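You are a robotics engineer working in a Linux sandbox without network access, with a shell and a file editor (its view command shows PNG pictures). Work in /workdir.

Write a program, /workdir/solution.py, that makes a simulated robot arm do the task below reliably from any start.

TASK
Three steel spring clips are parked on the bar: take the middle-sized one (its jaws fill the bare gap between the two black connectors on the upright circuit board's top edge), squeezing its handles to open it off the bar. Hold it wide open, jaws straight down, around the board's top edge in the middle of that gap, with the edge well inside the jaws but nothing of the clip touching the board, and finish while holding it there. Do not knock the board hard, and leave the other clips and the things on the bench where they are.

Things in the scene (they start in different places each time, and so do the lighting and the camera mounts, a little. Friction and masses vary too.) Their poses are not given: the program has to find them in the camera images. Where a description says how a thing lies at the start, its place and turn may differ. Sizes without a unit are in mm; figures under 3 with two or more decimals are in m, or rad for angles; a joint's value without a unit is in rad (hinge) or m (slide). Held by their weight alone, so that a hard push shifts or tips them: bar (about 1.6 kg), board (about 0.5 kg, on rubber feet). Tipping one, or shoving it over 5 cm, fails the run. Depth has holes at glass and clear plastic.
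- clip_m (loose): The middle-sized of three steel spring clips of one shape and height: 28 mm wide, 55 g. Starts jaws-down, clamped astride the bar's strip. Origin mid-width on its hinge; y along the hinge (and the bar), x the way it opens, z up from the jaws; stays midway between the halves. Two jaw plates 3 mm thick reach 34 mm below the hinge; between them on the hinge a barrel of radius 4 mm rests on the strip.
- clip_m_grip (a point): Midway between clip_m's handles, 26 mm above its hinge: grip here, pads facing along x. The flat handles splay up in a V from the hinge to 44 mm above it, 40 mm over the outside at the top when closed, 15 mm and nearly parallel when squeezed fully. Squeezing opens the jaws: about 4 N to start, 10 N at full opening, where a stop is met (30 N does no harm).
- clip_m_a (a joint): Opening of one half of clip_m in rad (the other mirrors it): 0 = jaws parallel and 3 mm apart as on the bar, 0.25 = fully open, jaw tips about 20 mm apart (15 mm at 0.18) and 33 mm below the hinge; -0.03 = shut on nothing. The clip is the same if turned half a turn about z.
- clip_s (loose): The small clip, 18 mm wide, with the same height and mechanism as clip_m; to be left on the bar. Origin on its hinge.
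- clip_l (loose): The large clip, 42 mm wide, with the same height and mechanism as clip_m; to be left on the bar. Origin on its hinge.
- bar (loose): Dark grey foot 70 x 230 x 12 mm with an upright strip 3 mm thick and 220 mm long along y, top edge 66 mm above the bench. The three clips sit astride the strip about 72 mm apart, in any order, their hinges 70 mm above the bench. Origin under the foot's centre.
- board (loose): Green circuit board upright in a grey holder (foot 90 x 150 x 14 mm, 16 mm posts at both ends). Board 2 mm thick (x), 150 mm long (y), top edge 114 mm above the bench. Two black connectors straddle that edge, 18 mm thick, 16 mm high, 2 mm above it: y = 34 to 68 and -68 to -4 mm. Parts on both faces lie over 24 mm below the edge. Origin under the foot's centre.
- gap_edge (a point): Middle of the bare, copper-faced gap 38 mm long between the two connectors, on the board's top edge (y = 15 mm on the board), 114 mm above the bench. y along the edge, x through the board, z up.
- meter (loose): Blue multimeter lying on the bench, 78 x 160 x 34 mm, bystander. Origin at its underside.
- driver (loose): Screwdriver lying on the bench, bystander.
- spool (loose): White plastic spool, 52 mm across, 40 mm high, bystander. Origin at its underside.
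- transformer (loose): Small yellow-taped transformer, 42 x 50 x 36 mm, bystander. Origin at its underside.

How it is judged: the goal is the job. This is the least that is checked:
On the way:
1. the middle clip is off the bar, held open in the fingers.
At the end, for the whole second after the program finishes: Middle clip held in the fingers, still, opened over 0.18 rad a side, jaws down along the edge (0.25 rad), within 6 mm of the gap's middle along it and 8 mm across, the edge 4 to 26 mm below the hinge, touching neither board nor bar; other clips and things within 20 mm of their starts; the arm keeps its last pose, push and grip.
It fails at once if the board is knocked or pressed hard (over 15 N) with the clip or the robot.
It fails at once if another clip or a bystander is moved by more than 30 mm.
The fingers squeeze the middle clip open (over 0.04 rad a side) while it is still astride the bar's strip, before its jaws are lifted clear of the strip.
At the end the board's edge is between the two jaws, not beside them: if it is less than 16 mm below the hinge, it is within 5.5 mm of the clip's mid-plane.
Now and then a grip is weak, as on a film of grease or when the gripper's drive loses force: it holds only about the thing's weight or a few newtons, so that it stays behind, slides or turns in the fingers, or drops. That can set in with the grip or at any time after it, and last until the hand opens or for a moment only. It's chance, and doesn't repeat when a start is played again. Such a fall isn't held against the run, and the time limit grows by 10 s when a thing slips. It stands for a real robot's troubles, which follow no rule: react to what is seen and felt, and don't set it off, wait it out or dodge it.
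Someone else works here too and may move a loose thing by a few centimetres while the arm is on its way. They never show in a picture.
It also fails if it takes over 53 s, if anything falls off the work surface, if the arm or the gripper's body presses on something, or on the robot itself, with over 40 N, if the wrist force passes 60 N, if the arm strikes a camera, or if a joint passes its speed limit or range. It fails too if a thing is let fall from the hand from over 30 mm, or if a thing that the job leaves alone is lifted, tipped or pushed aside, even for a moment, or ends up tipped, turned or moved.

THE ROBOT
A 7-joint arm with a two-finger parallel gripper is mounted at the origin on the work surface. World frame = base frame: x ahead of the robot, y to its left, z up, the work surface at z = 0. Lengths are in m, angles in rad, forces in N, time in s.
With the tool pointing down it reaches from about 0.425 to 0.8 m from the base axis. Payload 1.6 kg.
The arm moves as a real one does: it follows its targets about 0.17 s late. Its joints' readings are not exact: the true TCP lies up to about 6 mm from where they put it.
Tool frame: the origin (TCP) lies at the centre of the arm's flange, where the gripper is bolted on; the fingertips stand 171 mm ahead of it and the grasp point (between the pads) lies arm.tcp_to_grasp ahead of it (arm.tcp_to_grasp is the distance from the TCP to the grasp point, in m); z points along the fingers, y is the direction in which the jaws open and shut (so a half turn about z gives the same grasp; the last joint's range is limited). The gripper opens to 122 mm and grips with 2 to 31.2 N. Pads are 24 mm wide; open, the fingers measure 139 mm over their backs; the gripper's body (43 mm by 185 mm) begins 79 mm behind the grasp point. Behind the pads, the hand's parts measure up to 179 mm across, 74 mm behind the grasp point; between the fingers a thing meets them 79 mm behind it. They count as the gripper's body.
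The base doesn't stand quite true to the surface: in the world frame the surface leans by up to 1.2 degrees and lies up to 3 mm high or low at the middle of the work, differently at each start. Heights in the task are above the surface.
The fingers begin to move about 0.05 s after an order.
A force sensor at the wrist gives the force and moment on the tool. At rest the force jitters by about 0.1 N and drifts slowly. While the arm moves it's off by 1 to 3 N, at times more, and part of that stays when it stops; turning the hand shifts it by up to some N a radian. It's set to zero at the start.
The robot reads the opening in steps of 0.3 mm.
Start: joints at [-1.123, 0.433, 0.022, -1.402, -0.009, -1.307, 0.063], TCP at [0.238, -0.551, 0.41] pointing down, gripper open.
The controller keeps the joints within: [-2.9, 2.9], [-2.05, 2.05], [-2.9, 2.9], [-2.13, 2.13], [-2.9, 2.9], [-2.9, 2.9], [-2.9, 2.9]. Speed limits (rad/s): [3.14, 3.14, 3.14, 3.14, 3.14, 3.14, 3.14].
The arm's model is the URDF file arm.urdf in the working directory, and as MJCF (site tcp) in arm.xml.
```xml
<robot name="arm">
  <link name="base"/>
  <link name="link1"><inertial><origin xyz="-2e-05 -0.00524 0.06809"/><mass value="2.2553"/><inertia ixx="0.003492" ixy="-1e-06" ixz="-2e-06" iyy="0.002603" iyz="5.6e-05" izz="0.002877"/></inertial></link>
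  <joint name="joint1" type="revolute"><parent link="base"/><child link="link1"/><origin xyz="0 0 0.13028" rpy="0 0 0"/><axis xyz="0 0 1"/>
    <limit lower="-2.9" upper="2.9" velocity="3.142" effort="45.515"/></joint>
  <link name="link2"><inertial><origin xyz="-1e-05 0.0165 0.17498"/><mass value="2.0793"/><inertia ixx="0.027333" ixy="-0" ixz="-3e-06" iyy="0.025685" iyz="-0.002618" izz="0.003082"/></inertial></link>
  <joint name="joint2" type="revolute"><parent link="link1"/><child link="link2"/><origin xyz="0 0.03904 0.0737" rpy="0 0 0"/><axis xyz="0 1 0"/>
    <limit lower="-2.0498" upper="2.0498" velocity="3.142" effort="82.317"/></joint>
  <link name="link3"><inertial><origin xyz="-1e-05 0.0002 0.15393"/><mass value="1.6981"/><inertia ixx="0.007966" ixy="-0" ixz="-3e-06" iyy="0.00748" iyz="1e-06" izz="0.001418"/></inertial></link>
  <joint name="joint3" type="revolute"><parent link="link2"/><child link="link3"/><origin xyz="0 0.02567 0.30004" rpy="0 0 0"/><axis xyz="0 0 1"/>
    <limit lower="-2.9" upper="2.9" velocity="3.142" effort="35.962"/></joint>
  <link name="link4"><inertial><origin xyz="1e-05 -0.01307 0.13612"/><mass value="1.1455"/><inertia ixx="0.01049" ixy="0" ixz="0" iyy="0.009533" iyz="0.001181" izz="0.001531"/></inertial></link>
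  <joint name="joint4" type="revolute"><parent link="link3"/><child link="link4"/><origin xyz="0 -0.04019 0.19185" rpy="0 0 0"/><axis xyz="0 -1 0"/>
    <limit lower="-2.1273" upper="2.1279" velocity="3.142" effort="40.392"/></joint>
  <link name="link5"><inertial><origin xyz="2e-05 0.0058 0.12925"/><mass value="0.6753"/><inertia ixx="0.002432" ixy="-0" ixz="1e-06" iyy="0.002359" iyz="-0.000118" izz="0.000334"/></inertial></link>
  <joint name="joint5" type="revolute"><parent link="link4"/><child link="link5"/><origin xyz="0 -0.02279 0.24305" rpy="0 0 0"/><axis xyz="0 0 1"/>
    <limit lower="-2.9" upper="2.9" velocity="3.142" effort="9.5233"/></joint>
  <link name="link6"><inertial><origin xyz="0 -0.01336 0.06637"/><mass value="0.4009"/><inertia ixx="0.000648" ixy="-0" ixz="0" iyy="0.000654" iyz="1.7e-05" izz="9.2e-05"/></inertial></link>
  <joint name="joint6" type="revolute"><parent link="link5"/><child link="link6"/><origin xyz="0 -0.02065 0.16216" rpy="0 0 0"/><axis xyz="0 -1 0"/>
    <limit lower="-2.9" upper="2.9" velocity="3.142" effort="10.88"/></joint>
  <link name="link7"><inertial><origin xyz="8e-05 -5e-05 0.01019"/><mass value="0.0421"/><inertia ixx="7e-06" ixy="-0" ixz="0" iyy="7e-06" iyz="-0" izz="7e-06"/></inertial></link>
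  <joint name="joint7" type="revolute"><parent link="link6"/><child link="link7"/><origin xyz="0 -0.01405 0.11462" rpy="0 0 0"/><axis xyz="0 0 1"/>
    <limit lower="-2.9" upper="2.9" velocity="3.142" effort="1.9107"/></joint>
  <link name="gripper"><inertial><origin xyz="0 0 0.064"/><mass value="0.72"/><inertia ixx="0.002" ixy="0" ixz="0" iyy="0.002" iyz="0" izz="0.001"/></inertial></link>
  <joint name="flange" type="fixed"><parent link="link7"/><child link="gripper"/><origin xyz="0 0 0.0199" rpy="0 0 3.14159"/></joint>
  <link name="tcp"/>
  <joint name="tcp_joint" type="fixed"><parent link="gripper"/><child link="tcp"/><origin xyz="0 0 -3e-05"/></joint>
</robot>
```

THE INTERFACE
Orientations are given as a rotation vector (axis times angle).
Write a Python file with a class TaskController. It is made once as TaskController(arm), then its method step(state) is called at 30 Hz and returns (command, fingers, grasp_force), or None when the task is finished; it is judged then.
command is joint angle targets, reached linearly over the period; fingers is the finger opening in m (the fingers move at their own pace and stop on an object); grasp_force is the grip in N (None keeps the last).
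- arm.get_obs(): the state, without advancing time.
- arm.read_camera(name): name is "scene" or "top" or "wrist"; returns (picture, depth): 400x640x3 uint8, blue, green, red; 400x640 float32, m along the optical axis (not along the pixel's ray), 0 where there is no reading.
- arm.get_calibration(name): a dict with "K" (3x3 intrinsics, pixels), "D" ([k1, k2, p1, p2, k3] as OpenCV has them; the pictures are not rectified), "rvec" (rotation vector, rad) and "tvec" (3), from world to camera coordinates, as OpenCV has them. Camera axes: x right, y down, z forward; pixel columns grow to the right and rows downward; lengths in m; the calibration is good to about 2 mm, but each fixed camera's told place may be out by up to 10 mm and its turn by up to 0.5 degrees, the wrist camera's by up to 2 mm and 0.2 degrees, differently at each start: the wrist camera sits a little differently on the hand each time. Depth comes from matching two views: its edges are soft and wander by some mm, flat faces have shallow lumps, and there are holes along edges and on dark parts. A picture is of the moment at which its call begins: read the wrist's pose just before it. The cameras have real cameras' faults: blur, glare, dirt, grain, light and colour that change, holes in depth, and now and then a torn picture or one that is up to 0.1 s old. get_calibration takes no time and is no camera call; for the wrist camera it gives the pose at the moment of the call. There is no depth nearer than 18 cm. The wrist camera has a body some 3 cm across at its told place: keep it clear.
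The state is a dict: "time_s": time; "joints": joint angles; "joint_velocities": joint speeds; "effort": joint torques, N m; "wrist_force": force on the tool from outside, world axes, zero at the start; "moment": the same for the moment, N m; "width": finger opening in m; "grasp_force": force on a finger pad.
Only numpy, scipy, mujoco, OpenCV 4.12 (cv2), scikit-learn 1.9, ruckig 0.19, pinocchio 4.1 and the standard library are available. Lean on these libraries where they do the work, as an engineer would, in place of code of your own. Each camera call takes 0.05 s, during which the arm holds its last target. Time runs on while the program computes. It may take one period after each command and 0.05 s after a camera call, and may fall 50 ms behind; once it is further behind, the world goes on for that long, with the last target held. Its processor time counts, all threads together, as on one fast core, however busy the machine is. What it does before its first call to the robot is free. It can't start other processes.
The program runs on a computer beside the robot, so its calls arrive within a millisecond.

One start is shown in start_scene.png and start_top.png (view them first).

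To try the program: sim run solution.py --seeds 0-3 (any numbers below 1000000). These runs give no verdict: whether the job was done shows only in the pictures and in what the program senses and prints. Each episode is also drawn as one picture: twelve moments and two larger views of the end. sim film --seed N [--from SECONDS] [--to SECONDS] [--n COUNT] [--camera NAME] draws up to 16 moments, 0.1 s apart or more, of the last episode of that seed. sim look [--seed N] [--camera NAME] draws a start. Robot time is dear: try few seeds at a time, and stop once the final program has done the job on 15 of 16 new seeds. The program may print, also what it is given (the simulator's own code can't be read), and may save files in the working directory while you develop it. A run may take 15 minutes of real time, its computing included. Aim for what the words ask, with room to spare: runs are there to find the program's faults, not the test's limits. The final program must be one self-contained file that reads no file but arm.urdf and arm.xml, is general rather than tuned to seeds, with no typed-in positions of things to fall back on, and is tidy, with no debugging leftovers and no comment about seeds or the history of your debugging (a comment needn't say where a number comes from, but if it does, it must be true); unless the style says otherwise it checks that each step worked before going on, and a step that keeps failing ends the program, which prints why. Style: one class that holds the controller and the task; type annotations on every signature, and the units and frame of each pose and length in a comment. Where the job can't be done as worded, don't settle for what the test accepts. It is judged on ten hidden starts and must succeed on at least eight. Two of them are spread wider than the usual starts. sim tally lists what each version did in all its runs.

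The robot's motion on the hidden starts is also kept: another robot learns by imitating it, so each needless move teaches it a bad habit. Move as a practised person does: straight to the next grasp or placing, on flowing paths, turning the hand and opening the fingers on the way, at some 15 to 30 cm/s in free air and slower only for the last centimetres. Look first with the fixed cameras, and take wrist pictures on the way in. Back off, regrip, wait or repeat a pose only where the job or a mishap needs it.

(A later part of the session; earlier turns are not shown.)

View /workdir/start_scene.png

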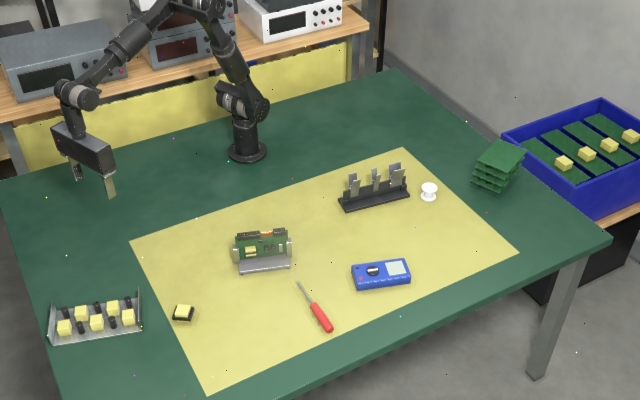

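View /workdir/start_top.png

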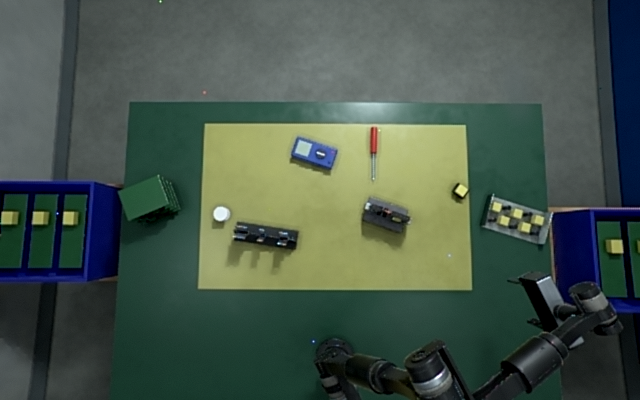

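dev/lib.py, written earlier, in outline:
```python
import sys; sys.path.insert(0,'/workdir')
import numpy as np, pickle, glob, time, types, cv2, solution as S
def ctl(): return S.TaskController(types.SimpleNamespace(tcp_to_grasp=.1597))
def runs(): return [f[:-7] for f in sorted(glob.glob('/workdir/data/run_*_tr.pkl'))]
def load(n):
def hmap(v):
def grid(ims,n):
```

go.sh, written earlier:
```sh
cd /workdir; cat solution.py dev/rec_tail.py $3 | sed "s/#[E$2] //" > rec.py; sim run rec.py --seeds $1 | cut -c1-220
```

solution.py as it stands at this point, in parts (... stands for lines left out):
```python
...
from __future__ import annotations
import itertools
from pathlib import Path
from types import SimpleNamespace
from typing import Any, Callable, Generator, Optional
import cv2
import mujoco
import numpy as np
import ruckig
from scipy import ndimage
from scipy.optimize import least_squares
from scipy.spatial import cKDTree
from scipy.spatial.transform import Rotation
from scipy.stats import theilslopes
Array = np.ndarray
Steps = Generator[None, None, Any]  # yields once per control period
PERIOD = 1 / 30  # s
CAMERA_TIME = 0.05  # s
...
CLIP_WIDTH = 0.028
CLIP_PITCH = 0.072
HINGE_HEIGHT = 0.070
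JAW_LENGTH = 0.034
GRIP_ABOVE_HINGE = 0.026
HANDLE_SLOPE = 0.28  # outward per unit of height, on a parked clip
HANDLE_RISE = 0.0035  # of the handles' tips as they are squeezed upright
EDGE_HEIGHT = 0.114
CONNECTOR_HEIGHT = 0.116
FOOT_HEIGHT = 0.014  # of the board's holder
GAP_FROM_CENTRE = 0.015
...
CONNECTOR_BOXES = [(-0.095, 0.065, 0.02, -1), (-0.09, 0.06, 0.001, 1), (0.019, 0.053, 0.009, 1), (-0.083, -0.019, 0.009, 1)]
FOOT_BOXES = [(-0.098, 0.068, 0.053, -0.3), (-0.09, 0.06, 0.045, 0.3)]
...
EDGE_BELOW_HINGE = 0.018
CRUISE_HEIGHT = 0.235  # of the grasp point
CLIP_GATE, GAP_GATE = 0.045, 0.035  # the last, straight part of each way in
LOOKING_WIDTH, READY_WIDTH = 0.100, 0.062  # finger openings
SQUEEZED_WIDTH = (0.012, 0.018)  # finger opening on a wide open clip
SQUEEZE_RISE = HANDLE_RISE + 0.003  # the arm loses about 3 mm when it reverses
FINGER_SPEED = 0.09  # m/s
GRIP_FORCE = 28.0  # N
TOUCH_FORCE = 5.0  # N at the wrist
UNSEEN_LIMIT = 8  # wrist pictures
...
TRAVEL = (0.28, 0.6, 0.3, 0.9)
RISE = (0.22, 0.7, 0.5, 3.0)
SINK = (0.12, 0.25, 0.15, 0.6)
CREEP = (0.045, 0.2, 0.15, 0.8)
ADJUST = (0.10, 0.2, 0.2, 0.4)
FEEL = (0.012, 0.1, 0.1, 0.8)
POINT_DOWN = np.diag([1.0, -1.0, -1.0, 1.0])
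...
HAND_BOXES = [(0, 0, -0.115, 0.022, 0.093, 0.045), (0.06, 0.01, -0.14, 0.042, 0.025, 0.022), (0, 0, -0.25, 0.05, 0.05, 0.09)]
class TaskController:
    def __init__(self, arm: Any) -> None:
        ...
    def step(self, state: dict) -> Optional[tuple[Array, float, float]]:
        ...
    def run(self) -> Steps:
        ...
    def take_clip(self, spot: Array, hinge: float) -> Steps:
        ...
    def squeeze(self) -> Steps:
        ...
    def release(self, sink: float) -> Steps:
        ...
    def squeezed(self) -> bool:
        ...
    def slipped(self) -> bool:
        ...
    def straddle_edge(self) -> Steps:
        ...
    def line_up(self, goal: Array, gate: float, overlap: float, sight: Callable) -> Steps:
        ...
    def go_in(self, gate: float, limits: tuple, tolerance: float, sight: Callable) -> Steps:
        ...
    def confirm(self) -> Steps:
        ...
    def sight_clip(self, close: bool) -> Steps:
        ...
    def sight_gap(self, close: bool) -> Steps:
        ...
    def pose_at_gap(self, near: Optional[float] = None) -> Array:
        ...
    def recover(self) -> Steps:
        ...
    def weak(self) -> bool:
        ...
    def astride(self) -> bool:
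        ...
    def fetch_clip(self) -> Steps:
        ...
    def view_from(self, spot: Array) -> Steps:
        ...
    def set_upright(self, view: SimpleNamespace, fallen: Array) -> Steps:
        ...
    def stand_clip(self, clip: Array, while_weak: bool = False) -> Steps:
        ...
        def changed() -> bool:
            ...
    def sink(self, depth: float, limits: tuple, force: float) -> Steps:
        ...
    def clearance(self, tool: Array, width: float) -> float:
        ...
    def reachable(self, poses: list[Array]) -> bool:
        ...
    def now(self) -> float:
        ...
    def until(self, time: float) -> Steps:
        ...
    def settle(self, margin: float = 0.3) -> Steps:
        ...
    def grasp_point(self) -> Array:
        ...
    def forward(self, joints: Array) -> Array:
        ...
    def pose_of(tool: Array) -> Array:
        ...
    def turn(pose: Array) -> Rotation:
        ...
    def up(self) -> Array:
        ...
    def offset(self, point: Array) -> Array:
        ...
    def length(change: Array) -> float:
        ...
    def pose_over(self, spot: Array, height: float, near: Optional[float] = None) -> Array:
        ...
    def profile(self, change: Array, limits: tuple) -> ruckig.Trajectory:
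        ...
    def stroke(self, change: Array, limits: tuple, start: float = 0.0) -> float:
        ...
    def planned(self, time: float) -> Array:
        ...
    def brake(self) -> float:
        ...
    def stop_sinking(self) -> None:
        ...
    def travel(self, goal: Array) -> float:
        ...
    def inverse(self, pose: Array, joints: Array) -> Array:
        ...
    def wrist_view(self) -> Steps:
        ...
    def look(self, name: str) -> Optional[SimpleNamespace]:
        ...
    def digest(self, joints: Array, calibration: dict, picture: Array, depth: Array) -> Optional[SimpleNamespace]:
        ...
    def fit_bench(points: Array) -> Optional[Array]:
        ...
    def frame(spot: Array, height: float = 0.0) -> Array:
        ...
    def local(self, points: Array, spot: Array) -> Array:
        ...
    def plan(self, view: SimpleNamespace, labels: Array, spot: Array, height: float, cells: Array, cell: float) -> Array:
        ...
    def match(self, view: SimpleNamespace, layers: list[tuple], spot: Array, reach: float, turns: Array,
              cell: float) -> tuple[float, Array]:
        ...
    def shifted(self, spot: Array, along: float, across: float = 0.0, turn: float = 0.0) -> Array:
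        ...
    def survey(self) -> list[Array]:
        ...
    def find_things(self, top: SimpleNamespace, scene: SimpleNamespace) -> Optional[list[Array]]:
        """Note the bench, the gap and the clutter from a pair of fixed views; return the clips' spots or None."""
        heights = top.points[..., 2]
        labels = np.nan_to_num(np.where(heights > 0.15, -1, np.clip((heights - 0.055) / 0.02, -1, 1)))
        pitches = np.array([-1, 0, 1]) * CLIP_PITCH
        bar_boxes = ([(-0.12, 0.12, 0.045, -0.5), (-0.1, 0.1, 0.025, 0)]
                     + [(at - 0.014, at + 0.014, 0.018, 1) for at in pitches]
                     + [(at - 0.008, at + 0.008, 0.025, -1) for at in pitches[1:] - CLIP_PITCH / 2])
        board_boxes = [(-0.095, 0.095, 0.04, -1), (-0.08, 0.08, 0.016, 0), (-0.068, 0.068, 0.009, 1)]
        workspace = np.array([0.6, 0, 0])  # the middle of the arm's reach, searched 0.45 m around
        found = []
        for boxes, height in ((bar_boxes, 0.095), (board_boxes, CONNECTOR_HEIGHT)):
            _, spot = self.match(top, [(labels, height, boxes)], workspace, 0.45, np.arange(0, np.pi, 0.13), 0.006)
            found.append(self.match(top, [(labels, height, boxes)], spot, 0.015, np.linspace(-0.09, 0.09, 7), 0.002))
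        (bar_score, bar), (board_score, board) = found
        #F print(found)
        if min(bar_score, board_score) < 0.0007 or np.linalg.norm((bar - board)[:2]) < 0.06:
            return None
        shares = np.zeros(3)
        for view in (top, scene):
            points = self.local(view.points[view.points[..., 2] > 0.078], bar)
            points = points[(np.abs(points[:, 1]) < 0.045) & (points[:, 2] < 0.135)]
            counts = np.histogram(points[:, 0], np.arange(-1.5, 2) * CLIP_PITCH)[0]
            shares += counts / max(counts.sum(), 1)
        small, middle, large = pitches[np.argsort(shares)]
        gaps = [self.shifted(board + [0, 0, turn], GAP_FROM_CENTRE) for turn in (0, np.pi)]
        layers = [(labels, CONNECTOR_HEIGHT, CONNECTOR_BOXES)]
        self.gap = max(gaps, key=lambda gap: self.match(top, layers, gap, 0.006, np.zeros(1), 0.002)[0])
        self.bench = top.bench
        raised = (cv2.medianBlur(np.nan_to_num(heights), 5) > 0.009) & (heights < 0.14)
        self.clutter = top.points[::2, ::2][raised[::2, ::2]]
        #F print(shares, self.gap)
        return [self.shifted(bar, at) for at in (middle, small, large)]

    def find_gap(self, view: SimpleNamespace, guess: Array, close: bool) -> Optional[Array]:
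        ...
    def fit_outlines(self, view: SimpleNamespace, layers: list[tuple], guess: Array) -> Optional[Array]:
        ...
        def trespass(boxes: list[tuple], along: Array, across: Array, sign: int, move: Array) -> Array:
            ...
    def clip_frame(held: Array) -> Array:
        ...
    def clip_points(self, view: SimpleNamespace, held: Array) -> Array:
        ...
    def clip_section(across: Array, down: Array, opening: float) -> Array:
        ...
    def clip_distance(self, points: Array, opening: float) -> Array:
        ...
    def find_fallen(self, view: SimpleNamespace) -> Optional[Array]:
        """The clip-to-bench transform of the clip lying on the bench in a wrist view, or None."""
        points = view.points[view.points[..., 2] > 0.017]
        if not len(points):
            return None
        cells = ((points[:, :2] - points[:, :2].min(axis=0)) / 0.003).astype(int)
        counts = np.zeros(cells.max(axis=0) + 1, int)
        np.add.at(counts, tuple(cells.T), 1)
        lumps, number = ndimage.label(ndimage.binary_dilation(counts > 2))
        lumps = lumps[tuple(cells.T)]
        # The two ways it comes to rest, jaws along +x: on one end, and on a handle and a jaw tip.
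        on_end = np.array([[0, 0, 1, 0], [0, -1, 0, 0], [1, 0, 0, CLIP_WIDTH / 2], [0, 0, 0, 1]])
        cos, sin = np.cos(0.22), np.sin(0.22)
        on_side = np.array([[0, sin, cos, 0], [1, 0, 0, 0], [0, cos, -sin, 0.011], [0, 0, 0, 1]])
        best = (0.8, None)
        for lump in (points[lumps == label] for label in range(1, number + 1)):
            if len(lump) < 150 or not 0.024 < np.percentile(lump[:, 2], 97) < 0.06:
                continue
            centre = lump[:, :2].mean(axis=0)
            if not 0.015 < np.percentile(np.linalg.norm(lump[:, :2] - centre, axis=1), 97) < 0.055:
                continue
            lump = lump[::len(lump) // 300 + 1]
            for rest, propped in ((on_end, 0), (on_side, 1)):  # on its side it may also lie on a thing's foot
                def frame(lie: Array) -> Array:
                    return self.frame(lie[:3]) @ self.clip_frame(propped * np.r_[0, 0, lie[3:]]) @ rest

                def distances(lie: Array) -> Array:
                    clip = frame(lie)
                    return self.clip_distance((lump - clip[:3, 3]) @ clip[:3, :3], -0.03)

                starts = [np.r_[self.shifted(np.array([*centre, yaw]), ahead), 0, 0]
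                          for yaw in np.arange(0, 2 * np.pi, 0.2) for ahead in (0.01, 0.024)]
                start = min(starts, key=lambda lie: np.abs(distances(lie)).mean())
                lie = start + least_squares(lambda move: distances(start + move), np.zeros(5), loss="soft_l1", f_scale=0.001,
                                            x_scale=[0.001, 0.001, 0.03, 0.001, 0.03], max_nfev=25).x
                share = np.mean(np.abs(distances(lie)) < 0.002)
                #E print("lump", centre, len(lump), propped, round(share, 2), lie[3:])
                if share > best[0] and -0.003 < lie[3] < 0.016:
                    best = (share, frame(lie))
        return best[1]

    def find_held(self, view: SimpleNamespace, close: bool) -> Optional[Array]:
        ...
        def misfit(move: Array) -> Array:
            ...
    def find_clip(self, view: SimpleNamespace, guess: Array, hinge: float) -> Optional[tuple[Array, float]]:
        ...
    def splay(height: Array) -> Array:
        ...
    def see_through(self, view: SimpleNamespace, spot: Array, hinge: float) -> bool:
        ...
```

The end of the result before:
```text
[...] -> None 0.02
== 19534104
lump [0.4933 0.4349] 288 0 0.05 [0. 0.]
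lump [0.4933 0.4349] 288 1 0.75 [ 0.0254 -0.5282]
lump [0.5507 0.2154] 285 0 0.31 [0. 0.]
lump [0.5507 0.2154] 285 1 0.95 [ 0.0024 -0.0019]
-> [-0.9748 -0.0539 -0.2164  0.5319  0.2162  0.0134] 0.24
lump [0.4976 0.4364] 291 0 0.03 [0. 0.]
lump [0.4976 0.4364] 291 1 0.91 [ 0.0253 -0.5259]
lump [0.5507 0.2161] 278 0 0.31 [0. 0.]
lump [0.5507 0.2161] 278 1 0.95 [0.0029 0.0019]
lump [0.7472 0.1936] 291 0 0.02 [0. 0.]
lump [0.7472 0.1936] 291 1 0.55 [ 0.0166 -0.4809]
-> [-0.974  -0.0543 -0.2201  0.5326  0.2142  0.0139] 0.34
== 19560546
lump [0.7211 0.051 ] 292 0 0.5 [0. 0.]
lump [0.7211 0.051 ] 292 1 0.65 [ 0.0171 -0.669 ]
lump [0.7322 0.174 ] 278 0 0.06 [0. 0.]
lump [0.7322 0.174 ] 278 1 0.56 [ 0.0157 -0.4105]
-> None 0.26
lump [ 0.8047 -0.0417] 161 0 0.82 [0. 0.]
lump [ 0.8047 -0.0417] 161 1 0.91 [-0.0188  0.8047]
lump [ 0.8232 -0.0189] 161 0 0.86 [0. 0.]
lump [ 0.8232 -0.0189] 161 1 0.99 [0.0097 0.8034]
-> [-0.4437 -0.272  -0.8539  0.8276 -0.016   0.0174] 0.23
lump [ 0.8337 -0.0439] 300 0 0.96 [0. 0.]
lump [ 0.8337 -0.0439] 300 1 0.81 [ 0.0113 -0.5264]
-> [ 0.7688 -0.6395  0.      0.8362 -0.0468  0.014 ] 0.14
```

```bash
cd /workdir; sed -i 's/if share > best\[0\] and -0.003 < lie\[3\] < 0.016:/if share > best[0] and -0.003 < lie[3] < 0.016 and abs(lie[4]) < 0.27:/' solution.py
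cat > dev/v16.py <<'E'
from lib import *
src=open('solution.py').read().replace('#F print(found)','self.dbg=found; self.lab=(labels,bar_boxes,board_boxes)').replace('#F print(shares, self.gap)','self.sh=np.sort(shares)')
ns={'__file__':'/workdir/solution.py'}; exec(compile(src,'s','exec'),ns); c=ns['TaskController'](types.SimpleNamespace(tcp_to_grasp=.1597))
for n in runs():
    log=pickle.load(open(n+'_im000.pkl','rb')); tr=pickle.load(open(n+'_tr.pkl','rb')); V=[c.digest(l[2]['joints'],*l[3:]) for l in log[:2]]; sl=c.find_things(*V)
    g=next(t[2] for t in tr if t[0]['grasp_force']>25); sec=[]
    for (sc,sp),bx,h in zip(c.dbg,c.lab[1:],(.095,.116)):
        lab=c.lab[0].copy(); lab[np.linalg.norm(V[0].points[...,:2]-sp[:2],axis=2)<.11]=-1
        sec.append(c.match(V[0],[(lab,h,bx)],np.array([.6,0,0]),.45,np.arange(0,np.pi,.13),.006)[0])
    print(n[-8:],[round(d[0]*1e6) for d in c.dbg],np.round(np.array(sec)*1e6),c.sh.round(2),((g[:2]-sl[0][:2])*1e3).round(),((tr[-1][2][:2]-c.gap[:2]-g[:2]+sl[0][:2])*1e3).round(),g[:2].round(2),[round(d[1][2],2) for d in c.dbg])
E
python3 dev/v16.py | sed 's/np.float64//g'
for a in "turned 48" "stay 49"; do set -- $a; sed "s/@M@/$1/" dev/fault.tpl > dev/f.py; echo "#### $1"; bash dev/go.sh $2 "" dev/f.py | grep -v '1 run'; done
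```

```text
16361417 [1776, 1593] [-745.  -78.] [0.28 0.64 1.09] [-5. -1.] [-9. 29.] [ 0.51 -0.06] [(1.66), (1.2)]
16369734 [2000, 1952] [-180.   89.] [0.35 0.72 0.93] [  6. -20.] [9. 8.] [ 0.58 -0.18] [(2.05), (1.46)]
17067956 [2000, 1952] [-180.   89.] [0.35 0.72 0.93] [  6. -20.] [10.  7.] [ 0.58 -0.18] [(2.05), (1.46)]
17097156 [1909, 1934] [-384. -472.] [0.27 0.71 1.02] [-10.  -5.] [ 19. -15.] [0.55 0.09] [(1.1), (1.07)]
17335184 [1733, 1860] [-515. -440.] [0.31 0.56 1.13] [ 7. -3.] [  0. -11.] [0.53 0.31] [(1.1), (1.23)]
17335599 [1909, 1922] [-451. -137.] [0.31 0.62 1.07] [ -4. -11.] [7. 2.] [ 0.37 -0.23] [(1.33), (1.07)]
17341133 [1760, 1611] [-754. -236.] [0.33 0.62 1.05] [1. 0.] [ 1. -4.] [0.48 0.06] [(1.43), (1.36)]
17342721 [1772, 1914] [-196. -148.] [0.3  0.61 1.09] [-8. -4.] [10.  7.] [ 0.44 -0.15] [(1.27), (1.92)]
17511977 [1815, 1597] [-438.  154.] [0.37 0.62 1.01] [ 1. -5.] [ 3. -6.] [0.65 0.23] [(1.2), (1.95)]
17540254 [1973, 2038] [-155.  -60.] [0.3  0.55 1.15] [-12.  -9.] [-11. -10.] [ 0.47 -0.19] [(1.89), (2.02)]
17548006 [1557, 1859] [-530. -174.] [0.21 0.73 1.06] [-3.  0.] [15.  6.] [0.4  0.34] [(1.85), (1.46)]
17807085 [2032, 1866] [-526. -443.] [0.33 0.58 1.09] [17. -2.] [-11.  -8.] [0.52 0.35] [(1.04), (1.17)]
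18102702 [2032, 1866] [-526. -443.] [0.33 0.58 1.09] [17. -2.] [-10.  -8.] [0.52 0.35] [(1.04), (1.17)]
18122662 [1971, 1671] [-668. -148.] [0.3  0.72 0.98] [-15. -13.] [-10. -25.] [ 0.49 -0.24] [(1.3), (1.01)]
18133119 [1883, 1990] [-411. -546.] [0.3  0.65 1.06] [ -9. -12.] [ 8. 11.] [ 0.55 -0.18] [(1.2), (1.14)]
18143790 [1832, 1813] [-417. -270.] [0.35 0.68 0.97] [ -5. -17.] [10.  8.] [ 0.58 -0.27] [(1.98), (1.79)]
18285339 [1976, 1755] [-588. -207.] [0.31 0.73 0.95] [  0. -11.] [ -4. -11.] [0.5  0.13] [(1.07), (1.37)]
18337402 [1890, 1483] [-766.  -94.] [0.25 0.68 1.07] [ 11. -17.] [-6. -4.] [0.56 0.26] [(1.43), (1.69)]
18343097 [1876, 1778] [-433.   14.] [0.36 0.66 0.98] [-1. -0.] [29.  8.] [ 0.63 -0.29] [(1.4), (1.95)]
18370265 [1961, 1922] [-345. -390.] [0.31 0.65 1.04] [-15.  -9.] [42. 19.] [ 0.45 -0.21] [(1.14), (1.66)]
18487511 [1989, 2021] [-607.  -40.] [0.28 0.68 1.04] [-14. -17.] [10.  5.] [ 0.62 -0.13] [(1.1), (1.63)]
18508650 [1509, 2161] [-496. -529.] [0.4  0.71 0.89] [-10. -12.] [ 5. -6.] [0.53 0.15] [(1.11), (1.14)]
18511958 [1752, 1871] [-540.  147.] [0.27 0.58 1.15] [-5.  3.] [-12.  15.] [ 0.45 -0.3 ] [(1.59), (2.08)]
18541147 [2059, 1964] [-538.   11.] [0.34 0.69 0.98] [ 0. -5.] [8. 7.] [ 0.54 -0.2 ] [(1.75), (1.95)]
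18848600 [1898, 2111] [-403. -440.] [0.26 0.77 0.98] [8. 2.] [-130.  237.] [0.42 0.19] [(1.66), (1.14)]
18849014 [1874, 1546] [-902.  -32.] [0.28 0.54 1.17] [ -4. -10.] [  44. -319.] [ 0.51 -0.24] [(1.3), (1.63)]
18859922 [1984, 1711] [-788. -343.] [0.32 0.56 1.11] [ -4. -23.] [  77. -104.] [ 0.61 -0.01] [(1.36), (1.76)]
18886046 [1816, 1850] [-543. -121.] [0.31 0.58 1.11] [-22. -12.] [6. 5.] [ 0.56 -0.24] [(1.56), (1.23)]
19382596 [1898, 2111] [-403. -440.] [0.26 0.77 0.98] [8. 1.] [ 18. 330.] [0.42 0.19] [(1.66), (1.14)]
19534104 [1984, 1711] [-788. -343.] [0.32 0.56 1.11] [ -4. -22.] [9. 1.] [ 0.61 -0.01] [(1.36), (1.76)]
19539081 [1874, 1546] [-902.  -32.] [0.28 0.54 1.17] [ -4. -10.] [26.  8.] [ 0.51 -0.24] [(1.3), (1.63)]
19560546 [1816, 1850] [-543. -121.] [0.31 0.58 1.11] [-22. -12.] [ 8. 17.] [ 0.56 -0.24] [(1.56), (1.23)]
19776027 [1632, 1807] [-862.  134.] [0.36 0.75 0.9 ] [10.  4.] [ 6. -1.] [ 0.45 -0.13] [(1.1), (1.37)]
19987026 [1834, 1998] [-252. -275.] [0.24 0.72 1.04] [  6. -14.] [  6. -19.] [0.52 0.17] [(1.92), (1.66)]
20214367 [1809, 1701] [-426. -527.] [0.28 0.68 1.04] [-6. -5.] [ 3. -1.] [0.6  0.09] [(1.79), (1.88)]
20365764 [1948, 1971] [-452.   21.] [0.2 0.7 1.1] [ 2. -8.] [ -4. -14.] [0.54 0.06] [(1.92), (1.3)]
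20512526 [2024, 2119] [-467. -275.] [0.2  0.53 1.27] [-10.  -5.] [ 2. -4.] [0.54 0.19] [(2.08), (1.4)]
20666355 [2120, 2082] [-391.  129.] [0.21 0.68 1.1 ] [-12.   1.] [-159.  480.] [0.55 0.05] [(1.92), (1.69)]
20886314 [1752, 965] [-767. -404.] [0.34 0.61 1.05] [-6. -0.] [ 1. -6.] [0.49 0.09] [(1.69), (1.92)]
21064501 [1943, 1706] [-495. -217.] [0.33 0.59 1.09] [-10. -12.] [  0. -13.] [0.55 0.24] [(1.14), (1.98)]
21477296 [1890, 1536] [-438.   26.] [0.3  0.69 1.  ] [-9.  2.] [11. 14.] [0.52 0.29] [(1.79), (1.56)]
#### turned
seed 48: ran (26.2 s, 0.05 s of it while the program computed)
  peaks (forces smoothed over 0.04 s; joint_speed as a share of its limit): {'wrist_N': 4.84, 'joint_speed': 0.26}; upsets: ['board was moved 16 mm at 1.8 s']
  printed:
    The grip gave way at 11.0 s.
    stand [ 0.5633 -0.1271 -2.0816] -0.5 [ 0.5634 -0.126   0.0657 -2.0816 -0.0168  0.0019] 11.3833
    touch 16.15 [0.0001 0.     0.0062]
    24.73 end [ 1.1356  0.6833 -0.2459] True [-0.0011  0.0003  0.0306 -0.0162]
    24.85 end [ 1.5501  0.305  -0.2347] True [-0.0011  0.0003  0.0305 -0.0162]
    Holding the clip open around the edge at 24.9 s.
    /workdir/data/run_21818929
seed 48 drawn, picture: /workdir/pics/film_52_48.png
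#### stay
seed 49: ran (12.73 s, 0.07 s of it while the program computed)
  peaks (forces smoothed over 0.04 s; joint_speed as a share of its limit): {'wrist_N': 7.22, 'joint_speed': 0.25}
  printed:
    The grip gave way at 6.0 s.
    The grip gave way at 6.6 s.
    lump [0.4005 0.1566] 286 0 0.31 [0. 0.]
    lump [0.4005 0.1566] 286 1 0.94 [0.0016 0.0096]
    lump [0.3999 0.1571] 272 0 0.31 [0. 0.]
    lump [0.3999 0.1571] 272 1 0.97 [ 0.0031 -0.0122]
    Giving up: there is no room for the hand where the clip has fallen
    /workdir/data/run_21909126
seed 49 drawn, picture: /workdir/pics/film_53_49.png
```

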